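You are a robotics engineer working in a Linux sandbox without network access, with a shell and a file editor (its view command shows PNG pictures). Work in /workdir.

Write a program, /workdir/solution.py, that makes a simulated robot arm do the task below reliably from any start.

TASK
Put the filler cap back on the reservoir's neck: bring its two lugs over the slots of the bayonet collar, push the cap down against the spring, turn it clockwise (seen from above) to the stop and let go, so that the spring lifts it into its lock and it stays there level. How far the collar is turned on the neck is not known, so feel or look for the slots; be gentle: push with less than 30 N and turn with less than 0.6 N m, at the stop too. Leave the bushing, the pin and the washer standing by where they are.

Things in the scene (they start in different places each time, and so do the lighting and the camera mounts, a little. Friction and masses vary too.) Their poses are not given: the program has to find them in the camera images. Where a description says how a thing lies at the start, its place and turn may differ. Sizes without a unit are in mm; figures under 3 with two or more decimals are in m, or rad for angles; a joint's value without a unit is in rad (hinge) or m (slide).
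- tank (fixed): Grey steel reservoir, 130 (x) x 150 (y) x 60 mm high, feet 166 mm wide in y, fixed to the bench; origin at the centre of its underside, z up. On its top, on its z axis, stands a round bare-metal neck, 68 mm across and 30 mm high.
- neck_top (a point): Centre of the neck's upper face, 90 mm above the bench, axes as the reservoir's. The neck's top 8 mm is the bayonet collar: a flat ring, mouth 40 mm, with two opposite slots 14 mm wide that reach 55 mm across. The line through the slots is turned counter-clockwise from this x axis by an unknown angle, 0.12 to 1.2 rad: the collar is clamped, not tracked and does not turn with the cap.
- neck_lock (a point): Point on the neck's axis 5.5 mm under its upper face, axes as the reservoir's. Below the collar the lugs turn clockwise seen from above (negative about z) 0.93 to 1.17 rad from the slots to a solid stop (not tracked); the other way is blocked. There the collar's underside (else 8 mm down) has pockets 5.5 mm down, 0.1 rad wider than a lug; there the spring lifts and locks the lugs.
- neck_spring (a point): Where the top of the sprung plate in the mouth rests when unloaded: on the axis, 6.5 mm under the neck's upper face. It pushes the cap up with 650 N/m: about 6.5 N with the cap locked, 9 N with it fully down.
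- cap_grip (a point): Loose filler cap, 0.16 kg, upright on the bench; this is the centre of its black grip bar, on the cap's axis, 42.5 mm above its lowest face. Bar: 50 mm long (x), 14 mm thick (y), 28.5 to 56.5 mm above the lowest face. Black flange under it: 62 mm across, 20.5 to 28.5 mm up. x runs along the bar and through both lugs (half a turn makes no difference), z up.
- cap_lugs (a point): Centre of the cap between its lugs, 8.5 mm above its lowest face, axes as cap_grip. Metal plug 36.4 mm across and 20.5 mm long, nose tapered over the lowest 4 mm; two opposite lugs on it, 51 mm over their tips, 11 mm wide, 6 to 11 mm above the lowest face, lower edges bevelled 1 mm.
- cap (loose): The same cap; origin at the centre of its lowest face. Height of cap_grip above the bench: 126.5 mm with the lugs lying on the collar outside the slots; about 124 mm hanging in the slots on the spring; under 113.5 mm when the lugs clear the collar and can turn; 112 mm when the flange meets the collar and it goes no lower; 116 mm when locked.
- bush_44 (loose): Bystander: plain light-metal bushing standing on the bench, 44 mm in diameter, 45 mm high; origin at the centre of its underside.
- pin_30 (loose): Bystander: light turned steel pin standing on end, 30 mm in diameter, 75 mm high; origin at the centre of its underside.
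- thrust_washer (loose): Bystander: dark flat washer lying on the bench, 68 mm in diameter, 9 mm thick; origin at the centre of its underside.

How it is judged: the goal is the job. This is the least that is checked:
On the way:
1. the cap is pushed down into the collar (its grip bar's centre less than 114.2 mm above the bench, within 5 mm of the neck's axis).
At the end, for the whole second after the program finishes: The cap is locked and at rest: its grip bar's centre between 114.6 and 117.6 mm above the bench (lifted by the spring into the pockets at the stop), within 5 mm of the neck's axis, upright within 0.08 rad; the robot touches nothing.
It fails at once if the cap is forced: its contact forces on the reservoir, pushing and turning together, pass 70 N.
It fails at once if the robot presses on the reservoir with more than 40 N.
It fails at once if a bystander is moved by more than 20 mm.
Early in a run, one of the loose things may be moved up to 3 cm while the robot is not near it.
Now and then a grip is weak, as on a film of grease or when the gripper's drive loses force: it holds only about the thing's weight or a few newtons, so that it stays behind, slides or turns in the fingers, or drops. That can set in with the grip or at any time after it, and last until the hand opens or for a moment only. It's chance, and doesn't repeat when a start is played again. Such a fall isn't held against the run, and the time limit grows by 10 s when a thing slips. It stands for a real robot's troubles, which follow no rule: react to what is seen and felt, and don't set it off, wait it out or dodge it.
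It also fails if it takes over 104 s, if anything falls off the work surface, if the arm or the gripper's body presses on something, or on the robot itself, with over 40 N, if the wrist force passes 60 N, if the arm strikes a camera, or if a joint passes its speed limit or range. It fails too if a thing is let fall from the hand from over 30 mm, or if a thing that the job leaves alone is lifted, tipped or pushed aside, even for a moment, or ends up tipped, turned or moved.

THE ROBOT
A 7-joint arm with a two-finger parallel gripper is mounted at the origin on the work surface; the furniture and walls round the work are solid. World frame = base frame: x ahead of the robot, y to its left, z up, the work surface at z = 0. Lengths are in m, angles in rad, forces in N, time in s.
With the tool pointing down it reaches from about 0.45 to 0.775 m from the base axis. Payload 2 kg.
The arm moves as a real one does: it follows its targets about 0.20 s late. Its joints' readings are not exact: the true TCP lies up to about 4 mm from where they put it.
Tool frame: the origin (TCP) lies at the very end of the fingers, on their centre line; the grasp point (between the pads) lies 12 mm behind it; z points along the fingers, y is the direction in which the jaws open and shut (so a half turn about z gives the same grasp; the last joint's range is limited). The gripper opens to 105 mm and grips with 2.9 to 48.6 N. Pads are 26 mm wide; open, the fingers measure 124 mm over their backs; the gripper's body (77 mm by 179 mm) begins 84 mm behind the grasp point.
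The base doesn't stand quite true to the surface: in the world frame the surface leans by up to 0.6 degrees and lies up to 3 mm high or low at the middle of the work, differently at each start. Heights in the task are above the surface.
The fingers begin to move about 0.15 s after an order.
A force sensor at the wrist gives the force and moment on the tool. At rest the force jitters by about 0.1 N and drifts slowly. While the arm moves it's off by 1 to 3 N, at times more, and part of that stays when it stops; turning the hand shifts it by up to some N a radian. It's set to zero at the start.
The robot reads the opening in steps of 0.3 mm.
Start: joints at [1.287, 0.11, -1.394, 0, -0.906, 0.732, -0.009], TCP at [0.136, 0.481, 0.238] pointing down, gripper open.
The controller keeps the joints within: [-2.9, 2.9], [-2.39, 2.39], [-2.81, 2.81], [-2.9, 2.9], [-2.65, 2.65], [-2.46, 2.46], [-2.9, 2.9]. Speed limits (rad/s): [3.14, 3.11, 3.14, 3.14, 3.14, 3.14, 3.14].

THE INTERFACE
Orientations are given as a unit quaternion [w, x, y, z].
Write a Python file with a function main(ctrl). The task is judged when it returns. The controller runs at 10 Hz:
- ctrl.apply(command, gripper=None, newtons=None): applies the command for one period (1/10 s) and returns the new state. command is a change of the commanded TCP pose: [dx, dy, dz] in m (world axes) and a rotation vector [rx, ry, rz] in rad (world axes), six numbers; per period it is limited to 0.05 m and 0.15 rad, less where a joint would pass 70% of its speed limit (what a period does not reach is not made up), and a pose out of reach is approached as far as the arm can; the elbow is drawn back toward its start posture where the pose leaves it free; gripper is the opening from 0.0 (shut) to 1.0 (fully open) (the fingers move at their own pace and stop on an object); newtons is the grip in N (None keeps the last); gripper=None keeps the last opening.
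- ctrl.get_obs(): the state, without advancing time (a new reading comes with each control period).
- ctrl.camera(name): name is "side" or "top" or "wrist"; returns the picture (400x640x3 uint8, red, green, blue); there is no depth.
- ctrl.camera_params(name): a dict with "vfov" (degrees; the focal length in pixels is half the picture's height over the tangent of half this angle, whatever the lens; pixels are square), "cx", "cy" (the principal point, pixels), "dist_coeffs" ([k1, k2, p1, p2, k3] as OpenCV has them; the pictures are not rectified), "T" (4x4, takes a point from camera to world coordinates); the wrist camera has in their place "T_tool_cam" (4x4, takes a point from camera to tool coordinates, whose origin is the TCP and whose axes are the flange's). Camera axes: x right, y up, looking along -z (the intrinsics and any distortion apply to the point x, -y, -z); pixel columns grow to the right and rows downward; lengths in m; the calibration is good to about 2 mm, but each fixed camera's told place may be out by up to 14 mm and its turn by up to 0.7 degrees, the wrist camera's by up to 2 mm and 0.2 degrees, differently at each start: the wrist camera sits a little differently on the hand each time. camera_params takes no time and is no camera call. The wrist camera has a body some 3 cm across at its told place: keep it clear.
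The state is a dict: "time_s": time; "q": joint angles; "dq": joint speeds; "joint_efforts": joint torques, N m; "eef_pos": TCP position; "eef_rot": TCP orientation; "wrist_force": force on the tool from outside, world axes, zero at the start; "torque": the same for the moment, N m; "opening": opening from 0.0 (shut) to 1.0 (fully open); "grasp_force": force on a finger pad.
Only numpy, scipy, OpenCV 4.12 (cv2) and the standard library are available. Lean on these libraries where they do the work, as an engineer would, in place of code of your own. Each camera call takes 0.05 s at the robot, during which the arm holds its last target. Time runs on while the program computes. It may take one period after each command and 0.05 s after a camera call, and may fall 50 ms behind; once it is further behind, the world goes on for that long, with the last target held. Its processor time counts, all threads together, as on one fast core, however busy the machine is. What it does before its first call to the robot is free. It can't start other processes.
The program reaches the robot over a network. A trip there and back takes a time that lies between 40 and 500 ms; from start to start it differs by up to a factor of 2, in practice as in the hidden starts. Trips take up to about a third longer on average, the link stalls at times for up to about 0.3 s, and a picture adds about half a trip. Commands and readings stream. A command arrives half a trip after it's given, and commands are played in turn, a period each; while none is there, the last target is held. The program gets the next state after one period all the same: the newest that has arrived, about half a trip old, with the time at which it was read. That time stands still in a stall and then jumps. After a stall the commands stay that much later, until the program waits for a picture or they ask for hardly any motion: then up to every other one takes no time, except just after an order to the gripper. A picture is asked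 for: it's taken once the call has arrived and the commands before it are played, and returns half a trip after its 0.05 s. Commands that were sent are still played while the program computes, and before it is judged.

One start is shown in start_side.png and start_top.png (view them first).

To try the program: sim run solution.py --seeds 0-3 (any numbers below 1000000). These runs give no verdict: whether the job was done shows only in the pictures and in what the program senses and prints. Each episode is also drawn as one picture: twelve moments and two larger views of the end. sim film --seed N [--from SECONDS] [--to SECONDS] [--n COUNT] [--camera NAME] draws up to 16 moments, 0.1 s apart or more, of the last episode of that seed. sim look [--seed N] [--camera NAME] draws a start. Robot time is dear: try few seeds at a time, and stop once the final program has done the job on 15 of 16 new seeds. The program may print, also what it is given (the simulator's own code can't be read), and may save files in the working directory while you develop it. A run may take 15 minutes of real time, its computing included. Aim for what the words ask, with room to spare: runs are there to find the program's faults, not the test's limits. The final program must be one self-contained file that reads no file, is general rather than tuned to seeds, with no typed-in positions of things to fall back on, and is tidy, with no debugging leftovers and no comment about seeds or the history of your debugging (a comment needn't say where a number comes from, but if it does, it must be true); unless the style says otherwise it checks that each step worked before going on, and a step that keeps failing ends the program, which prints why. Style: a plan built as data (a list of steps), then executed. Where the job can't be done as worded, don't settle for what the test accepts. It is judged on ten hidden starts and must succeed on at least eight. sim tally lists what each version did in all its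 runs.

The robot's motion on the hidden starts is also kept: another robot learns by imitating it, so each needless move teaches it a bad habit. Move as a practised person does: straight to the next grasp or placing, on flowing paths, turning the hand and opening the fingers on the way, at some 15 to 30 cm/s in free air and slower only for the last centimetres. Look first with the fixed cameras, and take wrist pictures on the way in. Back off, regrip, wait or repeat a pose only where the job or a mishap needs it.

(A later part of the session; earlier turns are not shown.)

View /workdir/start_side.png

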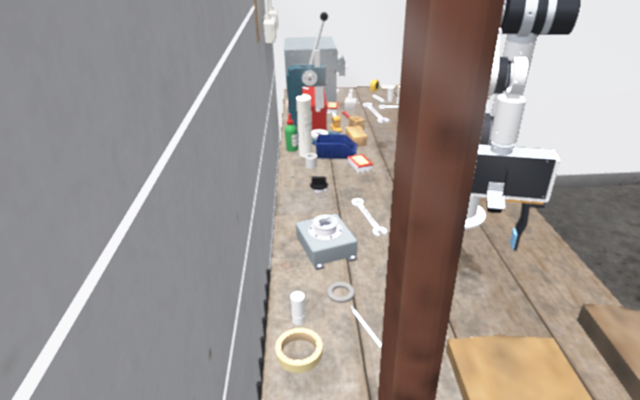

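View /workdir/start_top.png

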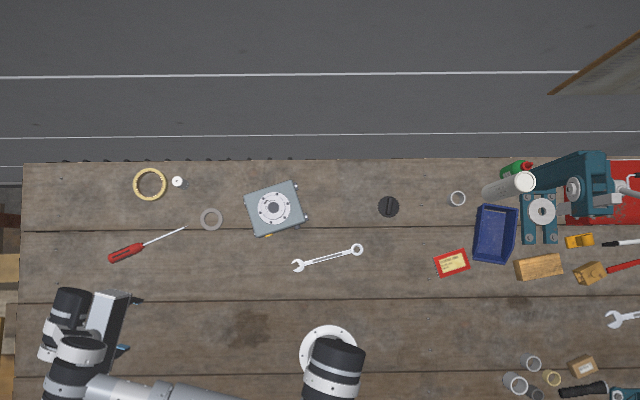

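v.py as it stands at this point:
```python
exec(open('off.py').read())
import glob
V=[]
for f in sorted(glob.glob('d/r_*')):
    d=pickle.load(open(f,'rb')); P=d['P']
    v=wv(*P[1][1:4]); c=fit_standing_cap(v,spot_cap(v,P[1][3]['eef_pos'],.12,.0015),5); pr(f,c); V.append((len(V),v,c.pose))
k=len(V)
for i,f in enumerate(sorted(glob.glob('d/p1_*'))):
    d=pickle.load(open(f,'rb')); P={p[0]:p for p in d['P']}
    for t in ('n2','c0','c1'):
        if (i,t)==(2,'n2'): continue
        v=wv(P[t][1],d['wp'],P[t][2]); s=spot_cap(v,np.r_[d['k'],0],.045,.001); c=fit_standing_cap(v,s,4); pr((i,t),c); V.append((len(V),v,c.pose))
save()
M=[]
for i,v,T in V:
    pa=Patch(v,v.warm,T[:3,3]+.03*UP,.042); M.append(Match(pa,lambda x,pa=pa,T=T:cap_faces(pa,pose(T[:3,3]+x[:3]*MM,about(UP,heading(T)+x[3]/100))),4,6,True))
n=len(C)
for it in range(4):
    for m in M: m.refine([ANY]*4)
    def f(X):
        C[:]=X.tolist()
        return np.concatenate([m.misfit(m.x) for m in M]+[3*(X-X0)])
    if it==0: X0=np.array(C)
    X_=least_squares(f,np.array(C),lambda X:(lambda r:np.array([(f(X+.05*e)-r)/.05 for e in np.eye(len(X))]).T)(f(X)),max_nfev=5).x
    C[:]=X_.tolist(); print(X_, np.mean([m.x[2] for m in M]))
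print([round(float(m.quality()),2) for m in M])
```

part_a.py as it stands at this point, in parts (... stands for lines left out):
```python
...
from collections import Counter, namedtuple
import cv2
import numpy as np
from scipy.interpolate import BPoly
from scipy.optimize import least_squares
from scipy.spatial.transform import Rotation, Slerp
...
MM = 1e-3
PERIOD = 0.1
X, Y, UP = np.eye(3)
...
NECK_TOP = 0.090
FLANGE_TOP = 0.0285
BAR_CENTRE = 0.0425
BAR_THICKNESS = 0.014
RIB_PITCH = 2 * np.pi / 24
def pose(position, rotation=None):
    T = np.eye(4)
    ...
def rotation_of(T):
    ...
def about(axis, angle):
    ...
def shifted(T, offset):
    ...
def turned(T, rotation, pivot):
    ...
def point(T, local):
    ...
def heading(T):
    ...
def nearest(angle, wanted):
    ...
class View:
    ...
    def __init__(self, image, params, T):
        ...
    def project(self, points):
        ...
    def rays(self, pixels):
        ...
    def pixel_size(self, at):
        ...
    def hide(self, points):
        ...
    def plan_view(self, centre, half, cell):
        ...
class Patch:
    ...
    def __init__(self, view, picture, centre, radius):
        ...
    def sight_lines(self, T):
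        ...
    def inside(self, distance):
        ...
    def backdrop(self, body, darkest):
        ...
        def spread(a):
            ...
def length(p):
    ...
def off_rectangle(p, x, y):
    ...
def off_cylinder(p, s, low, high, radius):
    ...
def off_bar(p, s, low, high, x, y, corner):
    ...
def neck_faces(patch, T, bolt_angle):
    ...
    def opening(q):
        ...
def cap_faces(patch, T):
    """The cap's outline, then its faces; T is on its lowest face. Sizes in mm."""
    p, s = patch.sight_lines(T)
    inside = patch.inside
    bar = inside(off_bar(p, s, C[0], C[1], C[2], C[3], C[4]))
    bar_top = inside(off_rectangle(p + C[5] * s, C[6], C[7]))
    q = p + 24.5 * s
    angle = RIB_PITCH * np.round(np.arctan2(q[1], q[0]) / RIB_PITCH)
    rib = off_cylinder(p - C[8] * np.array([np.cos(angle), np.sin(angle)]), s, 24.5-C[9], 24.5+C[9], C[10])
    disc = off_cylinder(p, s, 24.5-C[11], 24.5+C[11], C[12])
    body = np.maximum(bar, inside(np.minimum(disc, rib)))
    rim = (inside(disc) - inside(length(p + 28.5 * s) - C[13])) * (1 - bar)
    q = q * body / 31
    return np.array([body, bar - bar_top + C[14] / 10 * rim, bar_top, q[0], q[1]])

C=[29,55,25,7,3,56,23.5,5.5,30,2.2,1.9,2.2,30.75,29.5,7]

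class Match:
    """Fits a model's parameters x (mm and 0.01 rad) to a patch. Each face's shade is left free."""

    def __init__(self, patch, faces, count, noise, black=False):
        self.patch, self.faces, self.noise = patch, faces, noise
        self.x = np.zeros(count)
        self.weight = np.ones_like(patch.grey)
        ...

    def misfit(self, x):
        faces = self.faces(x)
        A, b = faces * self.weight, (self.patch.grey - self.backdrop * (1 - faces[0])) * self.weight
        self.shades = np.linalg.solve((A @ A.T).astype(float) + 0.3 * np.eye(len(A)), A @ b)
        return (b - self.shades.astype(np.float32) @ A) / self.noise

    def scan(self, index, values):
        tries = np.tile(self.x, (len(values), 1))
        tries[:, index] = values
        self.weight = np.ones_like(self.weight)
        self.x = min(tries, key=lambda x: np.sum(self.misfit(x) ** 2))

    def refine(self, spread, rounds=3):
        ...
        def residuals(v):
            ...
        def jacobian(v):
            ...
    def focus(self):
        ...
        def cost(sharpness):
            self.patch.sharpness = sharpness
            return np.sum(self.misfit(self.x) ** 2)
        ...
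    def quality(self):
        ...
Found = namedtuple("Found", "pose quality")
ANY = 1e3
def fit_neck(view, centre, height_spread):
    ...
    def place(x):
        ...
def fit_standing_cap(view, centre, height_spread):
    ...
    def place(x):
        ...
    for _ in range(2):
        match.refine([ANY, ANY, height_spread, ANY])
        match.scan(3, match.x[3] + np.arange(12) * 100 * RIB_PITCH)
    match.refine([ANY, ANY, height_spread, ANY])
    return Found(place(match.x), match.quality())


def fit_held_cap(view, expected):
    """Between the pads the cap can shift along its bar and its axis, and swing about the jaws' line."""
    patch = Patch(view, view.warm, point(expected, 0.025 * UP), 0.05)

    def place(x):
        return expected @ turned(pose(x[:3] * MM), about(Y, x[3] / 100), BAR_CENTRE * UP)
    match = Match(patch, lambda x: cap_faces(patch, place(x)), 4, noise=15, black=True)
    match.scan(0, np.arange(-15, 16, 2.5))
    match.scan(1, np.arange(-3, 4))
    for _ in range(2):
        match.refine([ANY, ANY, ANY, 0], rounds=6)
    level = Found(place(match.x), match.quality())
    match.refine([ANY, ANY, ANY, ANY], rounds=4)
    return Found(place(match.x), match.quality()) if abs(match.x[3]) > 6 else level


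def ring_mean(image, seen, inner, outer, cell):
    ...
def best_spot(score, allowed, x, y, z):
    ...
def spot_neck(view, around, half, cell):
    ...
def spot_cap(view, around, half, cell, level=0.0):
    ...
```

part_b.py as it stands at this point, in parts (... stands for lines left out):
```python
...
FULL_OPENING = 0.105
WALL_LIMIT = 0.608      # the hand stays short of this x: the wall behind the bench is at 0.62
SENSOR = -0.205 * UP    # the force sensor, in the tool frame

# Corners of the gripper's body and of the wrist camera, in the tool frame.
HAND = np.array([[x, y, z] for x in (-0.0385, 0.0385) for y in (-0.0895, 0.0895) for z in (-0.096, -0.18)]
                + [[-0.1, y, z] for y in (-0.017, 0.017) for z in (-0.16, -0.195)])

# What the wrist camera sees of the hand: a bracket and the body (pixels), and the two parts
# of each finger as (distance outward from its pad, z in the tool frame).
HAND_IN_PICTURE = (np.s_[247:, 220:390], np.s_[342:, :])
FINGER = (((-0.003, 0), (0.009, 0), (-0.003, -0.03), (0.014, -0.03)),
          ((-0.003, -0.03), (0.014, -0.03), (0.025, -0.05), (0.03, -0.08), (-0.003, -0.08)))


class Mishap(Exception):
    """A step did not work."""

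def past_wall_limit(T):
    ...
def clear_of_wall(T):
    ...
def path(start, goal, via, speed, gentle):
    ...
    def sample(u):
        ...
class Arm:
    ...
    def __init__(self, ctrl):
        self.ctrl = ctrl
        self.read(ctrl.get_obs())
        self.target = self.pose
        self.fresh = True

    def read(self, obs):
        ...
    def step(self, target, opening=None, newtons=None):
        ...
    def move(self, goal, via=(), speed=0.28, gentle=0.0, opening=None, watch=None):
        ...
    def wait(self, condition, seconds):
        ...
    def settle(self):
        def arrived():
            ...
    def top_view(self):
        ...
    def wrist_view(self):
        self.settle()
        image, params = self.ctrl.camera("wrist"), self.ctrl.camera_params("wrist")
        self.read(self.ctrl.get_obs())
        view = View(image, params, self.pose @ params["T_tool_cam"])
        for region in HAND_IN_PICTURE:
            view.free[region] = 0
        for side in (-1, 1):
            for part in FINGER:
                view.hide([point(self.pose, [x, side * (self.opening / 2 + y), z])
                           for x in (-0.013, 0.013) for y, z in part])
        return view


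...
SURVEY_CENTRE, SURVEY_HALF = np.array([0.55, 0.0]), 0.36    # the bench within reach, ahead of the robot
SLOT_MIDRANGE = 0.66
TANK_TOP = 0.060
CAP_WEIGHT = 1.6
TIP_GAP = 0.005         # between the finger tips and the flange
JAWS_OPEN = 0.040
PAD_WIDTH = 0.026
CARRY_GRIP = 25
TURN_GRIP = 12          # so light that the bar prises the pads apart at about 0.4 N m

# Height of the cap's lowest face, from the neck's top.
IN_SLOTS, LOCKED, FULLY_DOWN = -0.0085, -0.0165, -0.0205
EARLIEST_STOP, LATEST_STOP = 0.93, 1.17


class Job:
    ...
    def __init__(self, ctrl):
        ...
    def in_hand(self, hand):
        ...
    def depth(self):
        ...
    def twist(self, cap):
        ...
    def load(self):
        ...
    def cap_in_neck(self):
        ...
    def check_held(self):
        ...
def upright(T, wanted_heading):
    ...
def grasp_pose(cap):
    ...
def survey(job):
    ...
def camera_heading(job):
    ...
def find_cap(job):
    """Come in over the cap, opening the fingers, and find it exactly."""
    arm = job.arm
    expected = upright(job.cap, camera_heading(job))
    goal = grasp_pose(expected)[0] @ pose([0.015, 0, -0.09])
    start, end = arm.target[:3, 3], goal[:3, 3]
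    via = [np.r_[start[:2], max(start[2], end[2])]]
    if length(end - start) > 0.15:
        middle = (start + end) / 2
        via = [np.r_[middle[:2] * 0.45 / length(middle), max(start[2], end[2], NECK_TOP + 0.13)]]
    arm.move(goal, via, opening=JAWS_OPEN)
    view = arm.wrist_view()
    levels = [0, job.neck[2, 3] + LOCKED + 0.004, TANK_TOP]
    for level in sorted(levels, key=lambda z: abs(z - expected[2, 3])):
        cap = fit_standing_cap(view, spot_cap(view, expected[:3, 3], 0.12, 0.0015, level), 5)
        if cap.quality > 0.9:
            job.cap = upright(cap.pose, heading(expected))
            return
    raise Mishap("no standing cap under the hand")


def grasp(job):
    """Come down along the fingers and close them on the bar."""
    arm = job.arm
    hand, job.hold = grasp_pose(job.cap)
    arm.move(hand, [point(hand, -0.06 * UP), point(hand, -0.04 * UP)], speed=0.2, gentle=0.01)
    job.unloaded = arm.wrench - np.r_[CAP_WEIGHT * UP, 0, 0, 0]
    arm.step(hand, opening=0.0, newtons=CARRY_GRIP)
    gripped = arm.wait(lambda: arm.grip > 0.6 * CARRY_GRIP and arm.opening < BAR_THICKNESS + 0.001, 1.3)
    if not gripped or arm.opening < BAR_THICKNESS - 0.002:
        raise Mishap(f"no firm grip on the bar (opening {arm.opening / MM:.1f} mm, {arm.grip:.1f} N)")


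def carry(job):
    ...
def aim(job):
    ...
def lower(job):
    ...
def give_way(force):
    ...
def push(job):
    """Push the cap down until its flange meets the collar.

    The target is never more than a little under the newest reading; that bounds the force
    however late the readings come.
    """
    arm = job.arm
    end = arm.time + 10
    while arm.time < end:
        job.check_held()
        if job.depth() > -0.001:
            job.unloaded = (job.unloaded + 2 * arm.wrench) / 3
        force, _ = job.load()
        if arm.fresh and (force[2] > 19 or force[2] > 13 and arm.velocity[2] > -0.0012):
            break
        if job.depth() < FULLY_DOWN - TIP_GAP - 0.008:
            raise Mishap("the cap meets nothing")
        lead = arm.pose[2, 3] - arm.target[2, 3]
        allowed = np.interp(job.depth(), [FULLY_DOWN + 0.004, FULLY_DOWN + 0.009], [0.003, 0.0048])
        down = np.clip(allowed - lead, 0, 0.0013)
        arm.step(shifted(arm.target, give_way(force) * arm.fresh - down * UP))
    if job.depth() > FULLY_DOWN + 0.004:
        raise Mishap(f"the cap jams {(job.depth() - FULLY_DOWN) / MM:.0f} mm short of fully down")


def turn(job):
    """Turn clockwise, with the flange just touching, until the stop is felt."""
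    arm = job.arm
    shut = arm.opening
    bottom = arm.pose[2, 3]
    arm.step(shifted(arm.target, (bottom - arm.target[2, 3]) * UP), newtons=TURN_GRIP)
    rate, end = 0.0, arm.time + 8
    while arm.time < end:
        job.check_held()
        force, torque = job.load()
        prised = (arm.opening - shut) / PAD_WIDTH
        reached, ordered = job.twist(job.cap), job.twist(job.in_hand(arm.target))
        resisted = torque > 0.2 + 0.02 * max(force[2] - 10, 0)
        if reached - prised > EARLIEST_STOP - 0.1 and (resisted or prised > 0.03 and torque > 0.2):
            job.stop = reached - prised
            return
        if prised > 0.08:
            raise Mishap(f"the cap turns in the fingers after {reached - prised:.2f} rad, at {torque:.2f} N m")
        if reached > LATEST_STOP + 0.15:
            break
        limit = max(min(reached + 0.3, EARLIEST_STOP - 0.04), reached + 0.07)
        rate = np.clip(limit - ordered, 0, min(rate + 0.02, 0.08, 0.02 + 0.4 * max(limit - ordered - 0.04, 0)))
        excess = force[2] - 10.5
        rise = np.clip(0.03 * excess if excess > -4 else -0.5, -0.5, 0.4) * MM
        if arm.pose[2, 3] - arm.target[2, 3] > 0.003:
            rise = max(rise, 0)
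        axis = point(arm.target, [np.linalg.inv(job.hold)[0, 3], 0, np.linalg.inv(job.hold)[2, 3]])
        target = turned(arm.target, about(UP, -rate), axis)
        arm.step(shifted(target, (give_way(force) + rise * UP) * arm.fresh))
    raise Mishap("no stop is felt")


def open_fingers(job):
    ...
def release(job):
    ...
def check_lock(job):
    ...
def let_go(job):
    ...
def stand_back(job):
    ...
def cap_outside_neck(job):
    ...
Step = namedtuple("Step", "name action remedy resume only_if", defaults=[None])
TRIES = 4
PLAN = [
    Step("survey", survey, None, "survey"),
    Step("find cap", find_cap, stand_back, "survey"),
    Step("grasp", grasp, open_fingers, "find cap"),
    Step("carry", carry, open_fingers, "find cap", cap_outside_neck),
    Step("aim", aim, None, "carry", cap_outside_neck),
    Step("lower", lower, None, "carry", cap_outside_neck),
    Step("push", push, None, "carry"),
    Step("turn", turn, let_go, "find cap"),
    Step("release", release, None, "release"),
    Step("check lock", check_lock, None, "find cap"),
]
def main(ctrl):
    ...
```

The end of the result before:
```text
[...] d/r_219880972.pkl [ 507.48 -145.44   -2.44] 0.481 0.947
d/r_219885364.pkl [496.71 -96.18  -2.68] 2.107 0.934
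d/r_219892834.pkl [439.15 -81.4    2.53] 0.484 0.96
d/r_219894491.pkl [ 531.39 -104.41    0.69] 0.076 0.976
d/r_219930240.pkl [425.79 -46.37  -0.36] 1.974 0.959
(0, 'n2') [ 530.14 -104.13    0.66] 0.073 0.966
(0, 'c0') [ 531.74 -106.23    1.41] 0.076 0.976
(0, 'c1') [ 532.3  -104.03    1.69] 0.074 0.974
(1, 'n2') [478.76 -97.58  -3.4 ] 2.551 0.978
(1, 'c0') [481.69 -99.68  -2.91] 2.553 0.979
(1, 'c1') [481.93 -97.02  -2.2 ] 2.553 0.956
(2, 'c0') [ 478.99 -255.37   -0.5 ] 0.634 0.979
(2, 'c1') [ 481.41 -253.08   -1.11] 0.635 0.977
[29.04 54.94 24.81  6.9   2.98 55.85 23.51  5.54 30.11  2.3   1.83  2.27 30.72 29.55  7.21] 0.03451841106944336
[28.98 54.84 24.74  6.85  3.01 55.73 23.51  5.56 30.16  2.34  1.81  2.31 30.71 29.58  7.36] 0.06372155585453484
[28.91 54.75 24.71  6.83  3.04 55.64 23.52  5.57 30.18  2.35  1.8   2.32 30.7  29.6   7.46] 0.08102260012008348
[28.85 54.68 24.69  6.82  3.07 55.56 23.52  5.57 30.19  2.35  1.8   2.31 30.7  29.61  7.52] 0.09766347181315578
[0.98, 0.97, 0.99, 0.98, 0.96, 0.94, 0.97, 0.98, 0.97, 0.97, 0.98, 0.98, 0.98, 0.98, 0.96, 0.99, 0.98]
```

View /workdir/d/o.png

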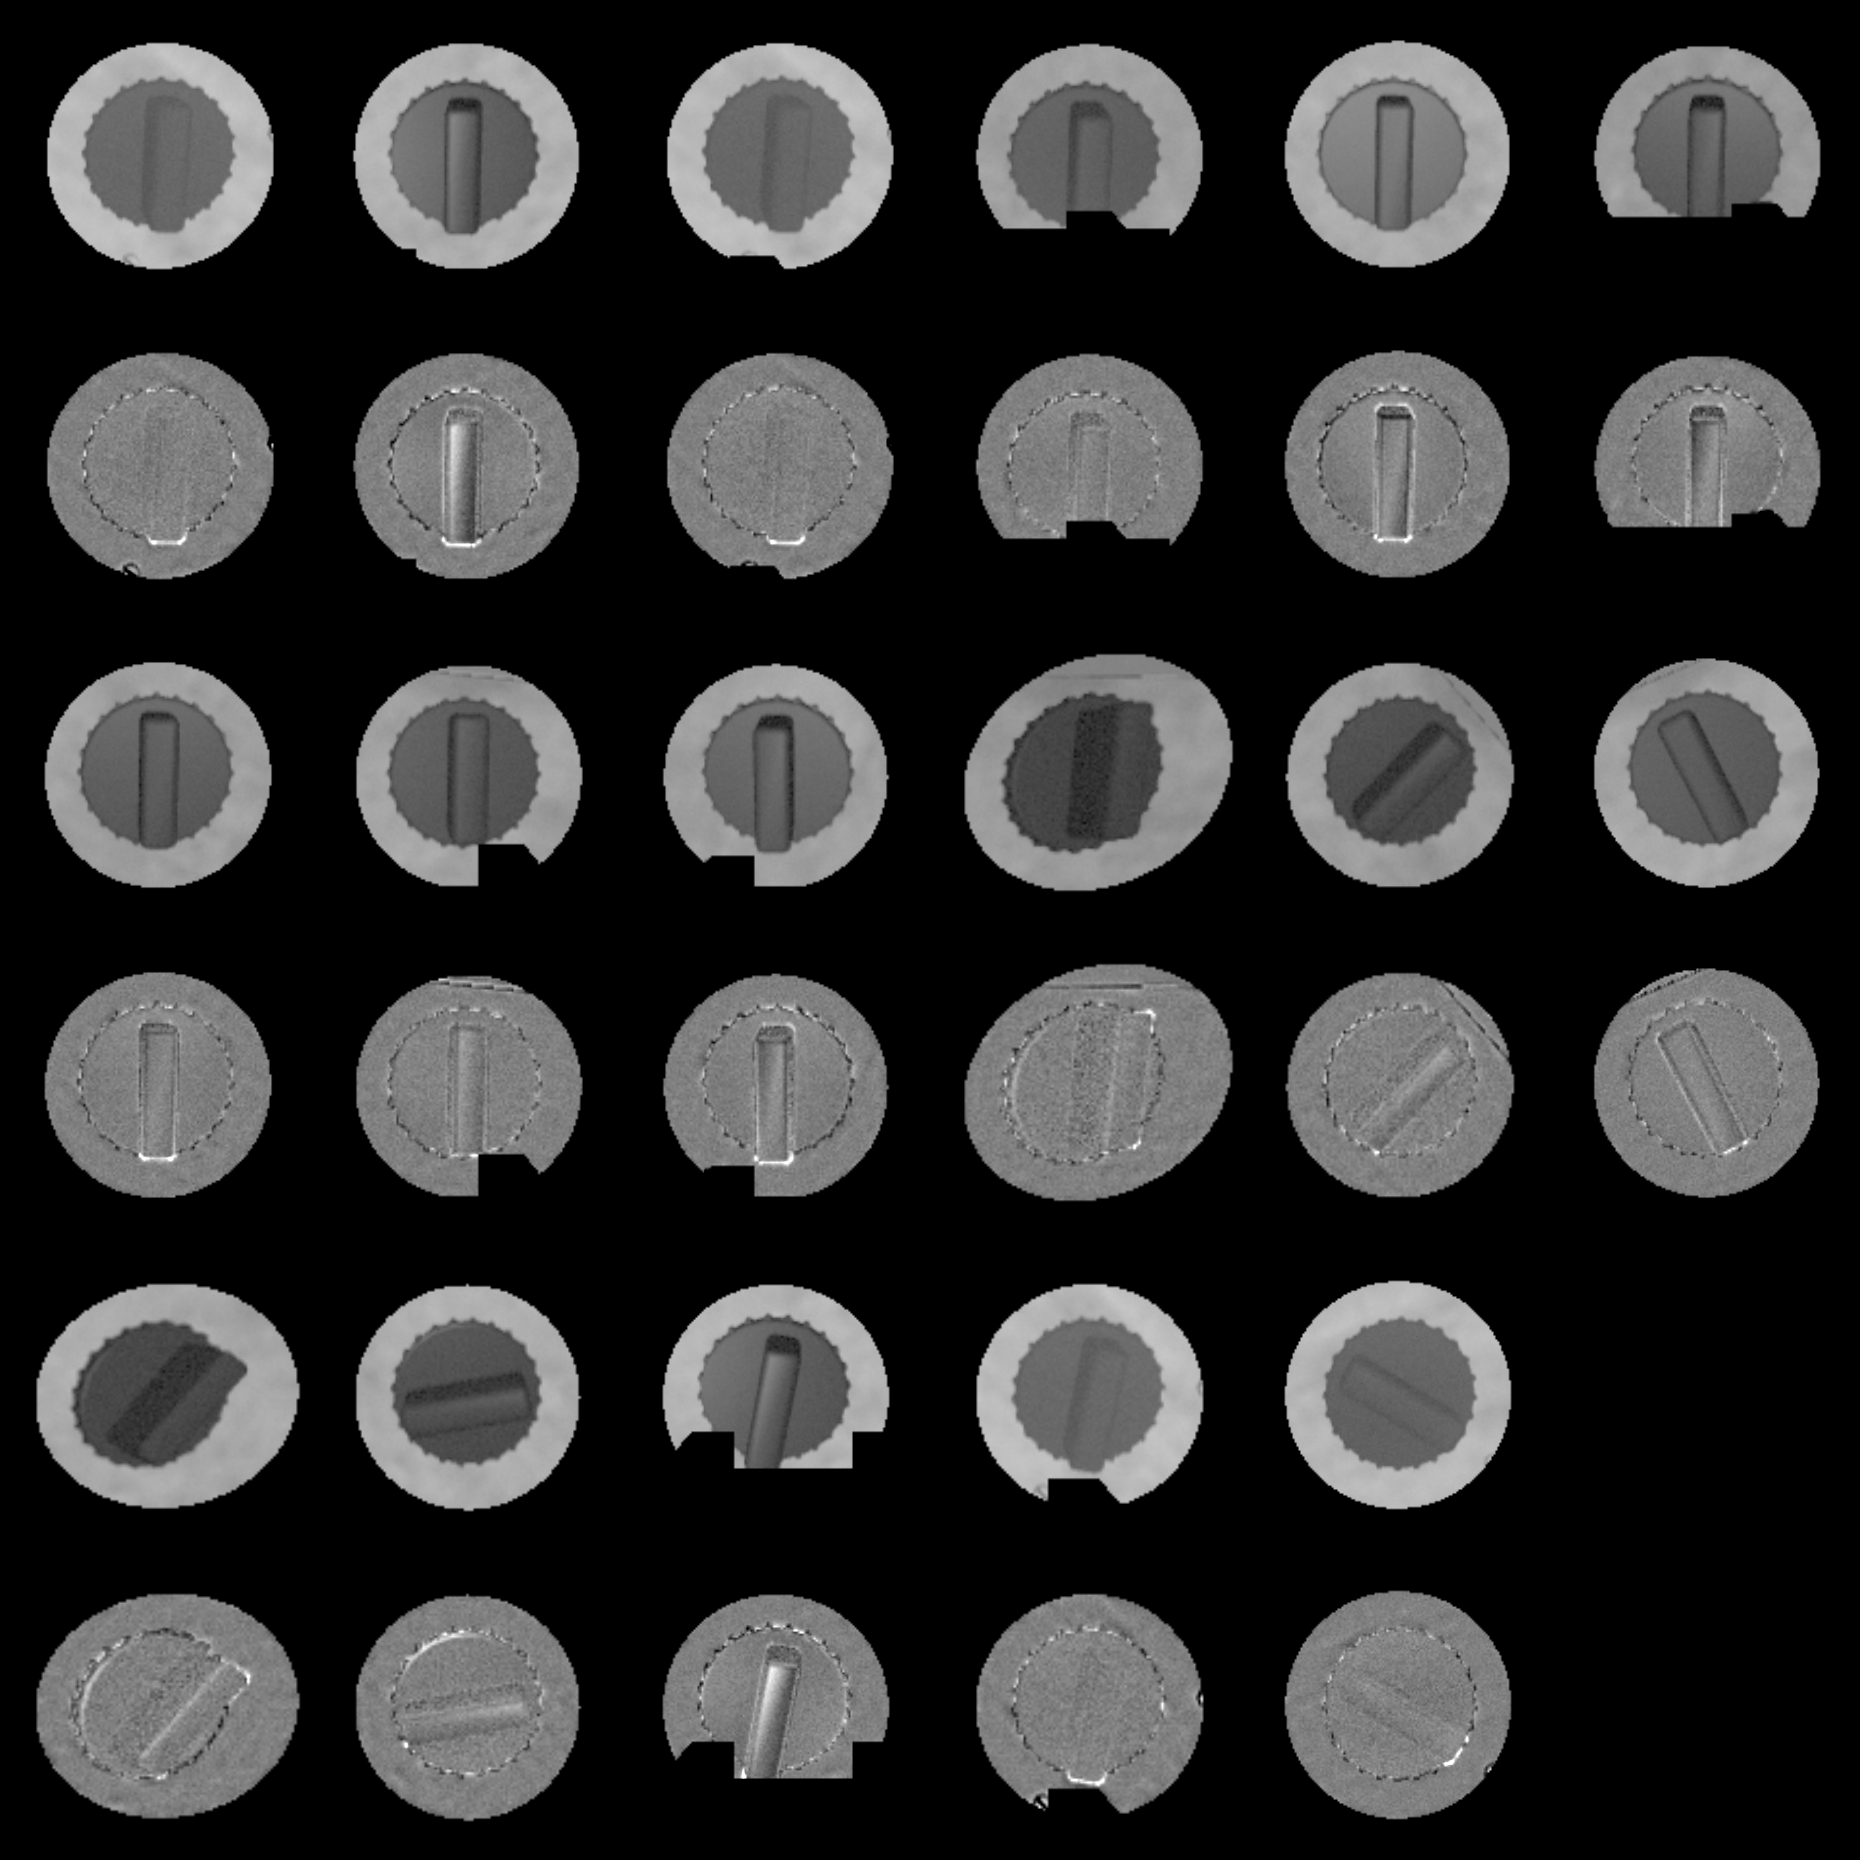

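```bash
cd /workdir; python - <<'E'
s=open('part_a.py').read()
s=s.replace("C=[29,55,25,7,3,56,23.5,5.5,30,2.2,1.9,2.2,30.75,29.5,7]\n","").replace("24.5-C[9], 24.5+C[9]","22.2, 26.8").replace("24.5-C[11], 24.5+C[11]","22.2, 26.8").replace("C[14] / 10","0.75")
C=[28.5,54.3,24.6,6.8,3,55.5,23.5,5.5,30.2,0,1.8,0,30.7,29.6]
for i in range(13,-1,-1): s=s.replace("C[%d]"%i,str(C[i]))
open('part_a.py','w').write(s)
s=open('part_b.py').read()
s=s.replace('''# What the wrist camera sees of the hand: a bracket and the body (pixels), and the two parts
# of each finger as (distance outward from its pad, z in the tool frame).
HAND_IN_PICTURE = (np.s_[247:, 220:390], np.s_[342:, :])
''','''# The two parts of a finger, as (distance outward from its pad, z in the tool frame).
''')
s=s.replace('''        for region in HAND_IN_PICTURE:
            view.free[region] = 0
''','''        if self.bracket_row is None:
            # The hand's white bracket fills the picture's lower middle, from a row that varies with the mount.
            profile = np.median(view.grey[223:287, 290:330], axis=1)
            self.bracket_row = 222 + np.argmax(profile[4:] - profile[:-4])
        view.free[self.bracket_row:, 222:388] = 0
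        view.free[self.bracket_row + 88:] = 0
''').replace("        self.fresh = True\n","        self.fresh, self.velocity = True, np.zeros(3)\n        self.bracket_row = None\n")
s=s.replace("CARRY_GRIP = 25\nTURN_GRIP = 12          # so light that the bar prises the pads apart at about 0.4 N m","GRIP = 12               # holds the push, yet the bar prises the pads apart at about 0.4 N m")
s=s.replace(", newtons=TURN_GRIP","").replace("CARRY_GRIP","GRIP")
s=s.replace("pose([0.015, 0, -0.09])","pose([0.025, 0, -0.09])").replace("cap.quality > 0.9:","cap.quality > 0.85:")
s=s.replace('''        force, _ = job.load()
        if arm.fresh and (force[2] > 19 or force[2] > 13 and arm.velocity[2] > -0.0012):
            break
''','''        force, _ = job.load()
        solid = force[2] - before > 3 or arm.velocity[2] > -0.0012
        if arm.fresh and force[2] > (12 if solid else 18):
            break
        before = force[2]
''').replace("    end = arm.time + 10\n","    before, end = 0.0, arm.time + 10\n")
open('part_b.py','w').write(s)
E
cat > drop.py <<'E'

_main2=main
def main(ctrl):
    class D:
        n=None; k=None
        def __getattr__(s,a): return getattr(ctrl,a)
        def camera(s,n):
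            im=ctrl.camera(n)
            if s.k is None: s.k=KS[int(im[::7,::7].sum())%len(KS)]
            return im
        def apply(s,c,gripper=None,newtons=None):
            if s.n is None and gripper==0: s.n=0
            elif s.n is not None: s.n+=1
            if s.n==s.k: gripper=0.165; print('DROP at',s.k,ctrl.get_obs()['eef_pos'].round(3))
            if s.n==s.k+3: gripper=0.0
            return ctrl.apply(c,gripper=gripper,newtons=newtons)
    _main2(D())
E
sh mk; (sed 's/^TRIES = 4/TRIES = 2/' dev.py; echo "KS=[10,12,14,16,18]"; cat drop.py) > devdrop.py; sim run devdrop.py --seeds 3,4,5,7 | grep -v fit_neck
```

```text
seed 3: ran (20.35 s, 1.57 s of it while the program computed)
  peaks (forces smoothed over 0.04 s; joint_speed as a share of its limit): {'wrist_N': 2.61, 'joint_speed': 0.23}
  printed:
        fit_standing_cap [ 486.9 -146.5    0. ] h0.499 tilt0.00 q0.916
        fit_standing_cap [ 507.5 -145.6   -2. ] h0.480 tilt0.00 q0.961
       find cap 0.0-4.5 
       grasp 4.5-6.4 
    DROP at 12 [ 0.506 -0.142  0.07 ]
       carry 6.4-7.8 
    7.8 s, carry: the cap slipped out of the fingers
        fit_standing_cap [480.8 -75.2  41.3] h1.286 tilt0.00 q0.762
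        fit_standing_cap [479.1 -80.4  17.3] h1.306 tilt0.00 q0.765
        fit_standing_cap [478.1 -85.4  -7. ] h1.051 tilt0.00 q0.774
       find cap 8.3-10.0 
    10.0 s, find cap: no standing cap under the hand
        fit_standing_cap [480.4 -94.    0. ] h2.546 tilt0.00 q0.846
        fit_standing_cap [476.7 -77.5 -16.4] h0.214 tilt0.00 q0.632
        fit_standing_cap [483.1 -79.9  41.1] h1.173 tilt0.00 q0.620
        fit_standing_cap [487.7 -81.1  68.8] h1.509 tilt0.00 q0.505
       find cap 14.0-18.5 
    18.5 s, find cap: no standing cap under the hand
    giving up: 'find cap' failed 2 times
    REC r_220161520
seed 4: ran (24.62 s, 1.12 s of it while the program computed)
  peaks (forces smoothed over 0.04 s; joint_speed as a share of its limit): {'wrist_N': 15.7, 'joint_speed': 0.34}
  printed:
        fit_standing_cap [463.7 -76.5   0. ] h1.430 tilt0.00 q0.962
        fit_standing_cap [ 4.933e+02 -9.720e+01  4.000e-01] h1.423 tilt0.00 q0.977
       find cap 0.0-4.2 
       grasp 4.2-6.1 
    DROP at 10 [ 0.49  -0.096  0.046]
       carry 6.1-7.3 
    7.3 s, carry: the cap slipped out of the fingers
        fit_standing_cap [488.8 -73.7  37.8] h1.562 tilt0.00 q0.730
        fit_standing_cap [488.3 -83.9   4.9] h1.334 tilt0.00 q0.896
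       find cap 7.7-9.4 
       grasp 9.4-11.7 
       carry 11.7-13.4 
        fit_held_cap [396.8  75.2 107.8] h0.760 tilt0.00 q0.967
       aim 13.4-13.9 hold [ 1.  -1.2 38.2]
       push 15.1-18.2 depth -19.1 Fz -0.4..13.9 Flat 2.9 Tz 0.01 off [-0. -0.]
       turn 18.2-21.4 depth -19.3 Fz 10.8..17.3 Flat 4.0 Tz 0.28 off [1.  0.1]
       release 21.4-21.9 depth -19.4 Fz 2.0..13.3 Flat 4.0 Tz 0.33 off [1.  0.1]
        fit_standing_cap [422.9 137.5  74.5] h2.840 tilt0.00 q0.974
    cap 15.6 mm down in the neck, turned 1.05 rad; stop felt at 1.05 rad
    cap locked after 23.2 s
    REC r_220166458
seed 5: ran (25.62 s, 1.12 s of it while the program computed)
  peaks (forces smoothed over 0.04 s; joint_speed as a share of its limit): {'wrist_N': 18.56, 'joint_speed': 0.31}
  printed:
        fit_standing_cap [ 517.  -104.3    0. ] h2.108 tilt0.00 q0.924
        fit_standing_cap [496.5 -96.1  -3.5] h2.106 tilt0.00 q0.951
       find cap 0.0-4.8 
       grasp 4.8-6.7 
    DROP at 14 [ 0.493 -0.093  0.08 ]
       carry 6.7-8.3 
    8.3 s, carry: the cap slipped out of the fingers
        fit_standing_cap [489.7 -69.3  29.6] h2.789 tilt0.00 q0.723
        fit_standing_cap [488.7 -70.7   8.5] h2.829 tilt0.00 q0.851
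       find cap 8.8-10.4 
       grasp 10.4-12.6 
       carry 12.6-14.0 
        fit_held_cap [442.7  45.9 100.7] h0.000 tilt0.00 q0.927
       aim 14.0-14.6 hold [ 0.5 -0.2 45.4]
       push 15.7-19.4 depth -20.2 Fz -0.3..17.0 Flat 5.0 Tz 0.02 off [-0.2 -0.4]
       turn 19.4-22.3 depth -20.4 Fz 12.9..19.9 Flat 5.4 Tz 0.30 off [-0.9 -1.8]
       release 22.3-22.8 depth -20.0 Fz 2.1..10.7 Flat 5.4 Tz 0.39 off [-0.9 -1.8]
        fit_standing_cap [465.8 100.6  71.6] h2.199 tilt0.00 q0.959
    cap 16.8 mm down in the neck, turned 0.95 rad; stop felt at 0.97 rad
    cap locked after 24.2 s
    REC r_220173193
seed 7: ran (27.18 s, 1.28 s of it while the program computed)
  peaks (forces smoothed over 0.04 s; joint_speed as a share of its limit): {'wrist_N': 18.0, 'joint_speed': 0.4}
  printed:
        fit_standing_cap [439.7 -36.9   0. ] h1.982 tilt0.00 q0.941
        fit_standing_cap [ 4.258e+02 -4.630e+01  4.000e-01] h1.975 tilt0.00 q0.970
       find cap 0.0-4.1 
       grasp 4.1-6.0 
    DROP at 14 [ 0.427 -0.04   0.083]
       carry 6.0-7.6 
    7.6 s, carry: the cap slipped out of the fingers
        fit_standing_cap [438.9 -17.8  35.4] h0.027 tilt0.00 q0.724
        fit_standing_cap [433.6 -21.2  14.6] h2.875 tilt0.00 q0.812
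        fit_standing_cap [430.8 -22.9   0.7] h1.209 tilt0.00 q0.973
       find cap 8.1-9.8 
       grasp 9.8-12.4 
       carry 12.4-13.9 
        fit_held_cap [454.5 114.4 112.8] h0.814 tilt0.00 q0.944
       aim 13.9-14.8 hold [ 0.3 -1.7 33.3]
       push 16.1-20.0 depth -19.6 Fz -0.9..17.0 Flat 3.6 Tz 0.01 off [-0.1  0. ]
       turn 20.0-23.9 depth -19.5 Fz 8.2..19.1 Flat 4.3 Tz 0.26 off [ 0.5 -0.1]
       release 23.9-24.4 depth -19.7 Fz 1.4..9.0 Flat 3.4 Tz 0.39 off [ 0.5 -0.1]
        fit_standing_cap [473.3 184.5  76.1] h2.841 tilt0.00 q0.944
    cap 16.3 mm down in the neck, turned 1.09 rad; stop felt at 1.11 rad
    cap locked after 25.7 s
    REC r_220170608
seed 3 drawn, picture: /workdir/pics/film_24_3.png
seed 4 drawn, picture: /workdir/pics/film_24_4.png
seed 5 drawn, picture: /workdir/pics/film_24_5.png
seed 7 drawn, picture: /workdir/pics/film_24_7.png
4 run
```

```bash
cd /workdir; cat > v.py <<'E'
import pickle,cv2,numpy as np
t=[]
for r,ks in (('r_220161520',(2,4)),('r_220166458',(2,)),('r_220173193',(2,)),('r_220170608',(2,))):
    P=pickle.load(open('d/%s.pkl'%r,'rb'))['P']
    for k in ks: t.append(cv2.resize((255*(P[k][1][60:300,170:470]/255)**.7).astype('u1'),None,fx=2.1,fy=2.1,interpolation=cv2.INTER_CUBIC))
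t.append(t[0]*0)
cv2.imwrite('d/o.png',np.vstack([np.hstack(t[:3]),np.hstack(t[3:])])[...,::-1])
E
python v.py
```

View /workdir/d/o.png

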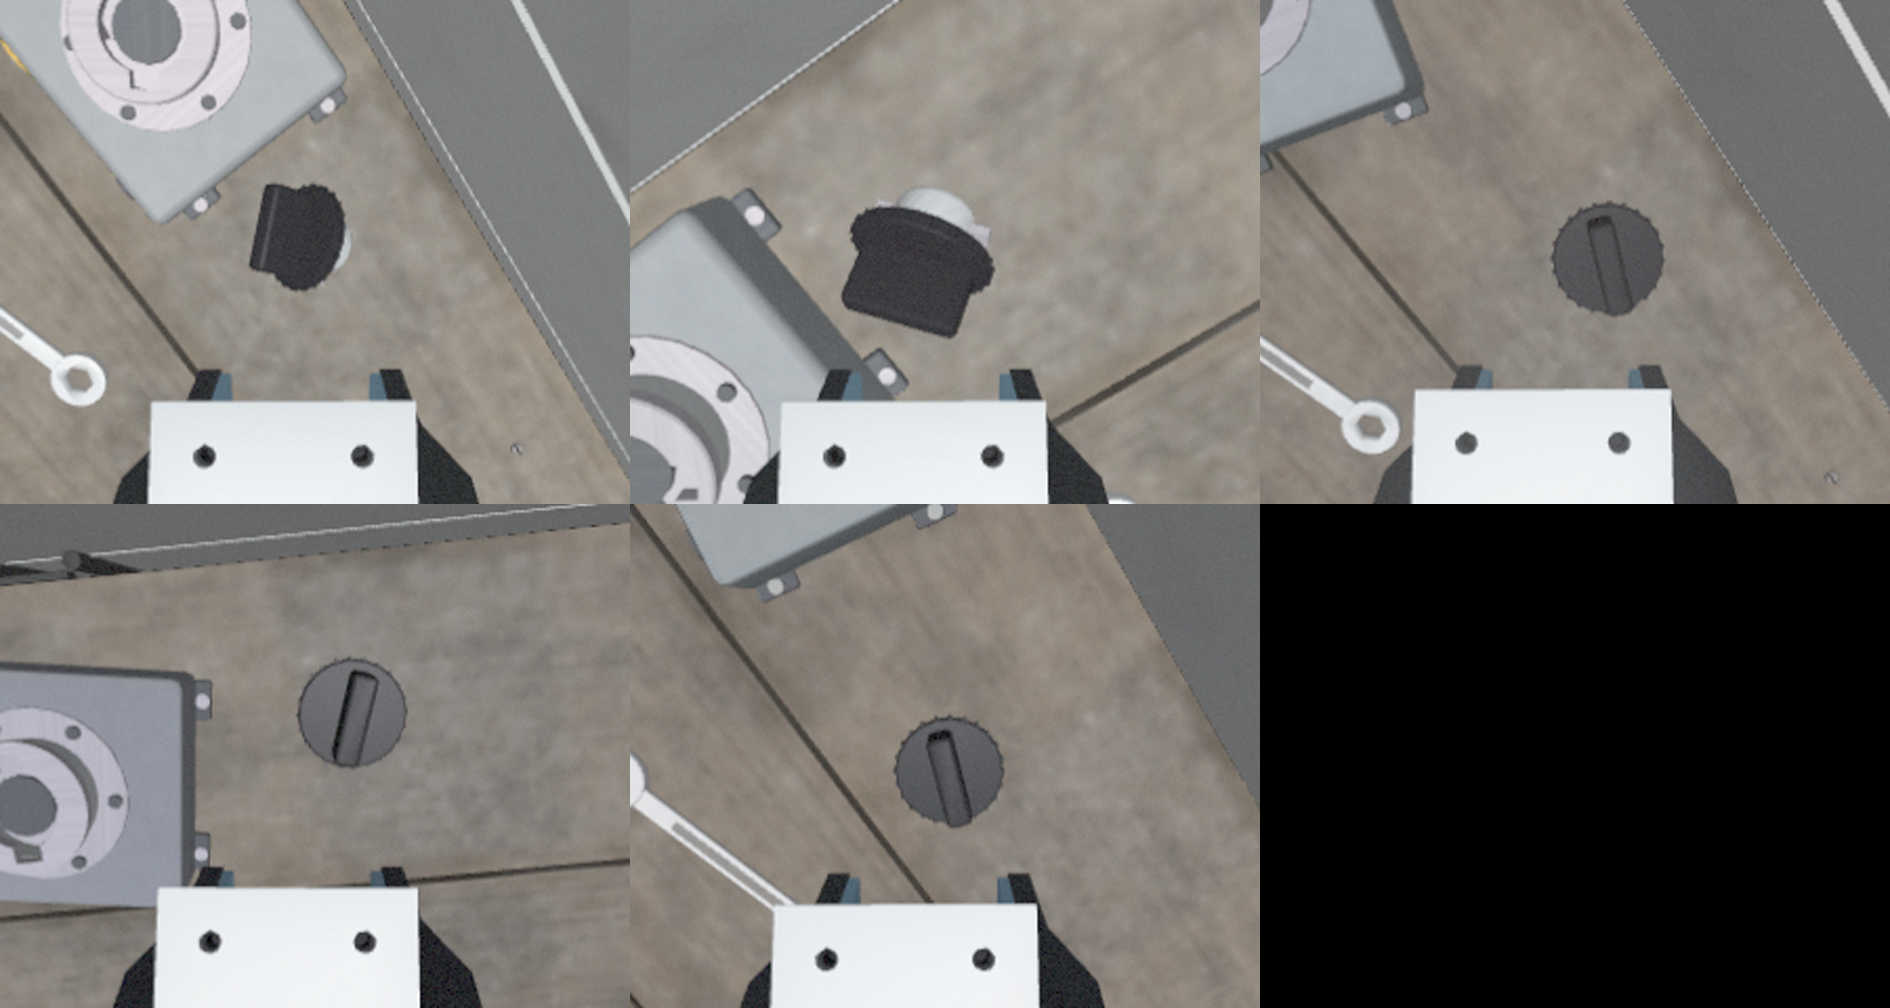

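```bash
cd /workdir; python - <<'E'
s=open('part_a.py').read()
s=s.replace('''class Match:''','''def cap_outline(patch, T):
    """The outline of the cap's black parts from any side, less what the plug hides of them."""
    p, s = patch.sight_lines(T)
    black = np.minimum(off_bar(p, s, 28.5, 56, 24.6, 6.8, 3), off_cylinder(p, s, 21.5, 27.5, 31))
    plug = np.minimum(off_cylinder(p, s, 1, 20.5, 18), off_bar(p, s, 6, 11, 25.5, 5.5, 0))
    plug_in_front = T[:3, 2] @ patch.rays > 0
    return (patch.inside(black) * (1 - plug_in_front * patch.inside(plug)))[None]


class Match:''')
s=s.replace('''def fit_held_cap''','''def fit_fallen_cap(view, middle):
    """The cap in any attitude, with the middle of its black parts near the given point."""
    patch = Patch(view, view.warm, middle, 0.05)
    if len(patch.grey) < 300:
        return Found(pose(middle), 0.0)

    def place(x):
        return pose(middle + x[:3] * MM, Rotation.from_euler("ZYZ", x[3:] / 100)) @ pose(-0.032 * UP)
    sharpness = patch.sharpness
    patch.sharpness = sharpness / 4
    match = Match(patch, lambda x: cap_outline(patch, place(x)), 6, noise=20, black=True)
    match.backdrop = backdrop = patch.backdrop(np.zeros(len(patch.grey)), match.darkest)
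    fits = []
    for tilt in (20, 90, 125, 175, 230):
        tries = [np.array([0, 0, 0, toward, tilt, roll], float)
                 for toward in np.arange(0, 628, 52) for roll in np.arange(0, 314, 79)]
        match.backdrop, match.weight, patch.sharpness = backdrop, np.ones_like(backdrop), sharpness / 4
        for x in sorted(tries, key=match.cost)[:2]:
            match.x, match.backdrop, match.weight = x, backdrop, np.ones_like(backdrop)
            for patch.sharpness in (sharpness / 3, sharpness):
                match.refine([ANY] * 6, rounds=7)
            fits.append(Found(place(match.x), match.quality()))
    return max(fits, key=lambda found: found.quality)


def fit_held_cap''')
s=s.replace('''    def scan(self''','''    def cost(self, x):
        return np.sum(self.misfit(x) ** 2)

    def scan(self''').replace("key=lambda x: np.sum(self.misfit(x) ** 2))","key=self.cost)").replace("return np.sum(self.misfit(self.x) ** 2)","return self.cost(self.x)")
open('part_a.py','w').write(s)
E
cat > v.py <<'E'
exec(open('off.py').read())
K=[]
for r,ks in (('r_220161520',(2,4)),('r_220166458',(2,)),('r_220173193',(2,)),('r_220170608',(2,)),('r_219894491',(3,))):
    P=pickle.load(open('d/%s.pkl'%r,'rb'))['P']
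    for k in ks:
      v=wv(*P[k][1:4])
      for lv in (0,.07):
        s=spot_cap(v,P[k][3]['eef_pos'],.15,.0015,lv); t0=time.process_time(); SH.clear()
        f=fit_fallen_cap(v,s+.03*UP); a=f.pose[:3,2]
        print(r,k,lv,point(f.pose,.0245*UP)*1e3,'tilt %.2f az %.2f q %.3f'%(np.arccos(a[2]),np.arctan2(a[1],a[0]),f.quality),round(time.process_time()-t0,2))
        pa=Patch(v,v.warm,s+.03*UP,.05); m=Match(pa,lambda x:cap_outline(pa,f.pose),1,20,True); m.quality(); K.append(SH[-1])
SH[:]=K; save()
E
OMP_NUM_THREADS=1 python v.py
```

View /workdir/d/o.png

```text
r_220161520 2 0 [483.33 -90.55  22.6 ] tilt 0.98 az 2.15 q 0.944 1.19
r_220161520 2 0.07 [481.3  -87.52  20.39] tilt 0.74 az 2.12 q 0.849 1.58
r_220161520 4 0 [484.85 -88.79  25.35] tilt 0.96 az 2.16 q 0.938 1.66
r_220161520 4 0.07 [482.97 -82.62  47.12] tilt 0.51 az 2.13 q 0.254 2.73
r_220166458 2 0 [488.72 -84.99  26.26] tilt 0.02 az 0.98 q 0.928 1.3
r_220166458 2 0.07 [488.69 -84.92  26.55] tilt 0.05 az 2.35 q 0.914 1.95
r_220173193 2 0 [488.61 -71.43  27.55] tilt 0.07 az -1.64 q 0.551 1.44
r_220173193 2 0.07 [488.6  -71.38  27.13] tilt 0.02 az -1.13 q 0.495 1.72
r_220170608 2 0 [431.14 -22.39  27.55] tilt 0.02 az 2.84 q 0.811 1.27
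r_220170608 2 0.07 [431.31 -22.33  27.76] tilt 0.22 az 0.39 q 0.771 1.67
r_219894491 3 0 [423.18  93.02 106.95] tilt 0.12 az 0.17 q 0.897 1.35
r_219894491 3 0.07 [423.26  93.12 108.23] tilt 0.05 az 2.71 q 0.906 1.57
```

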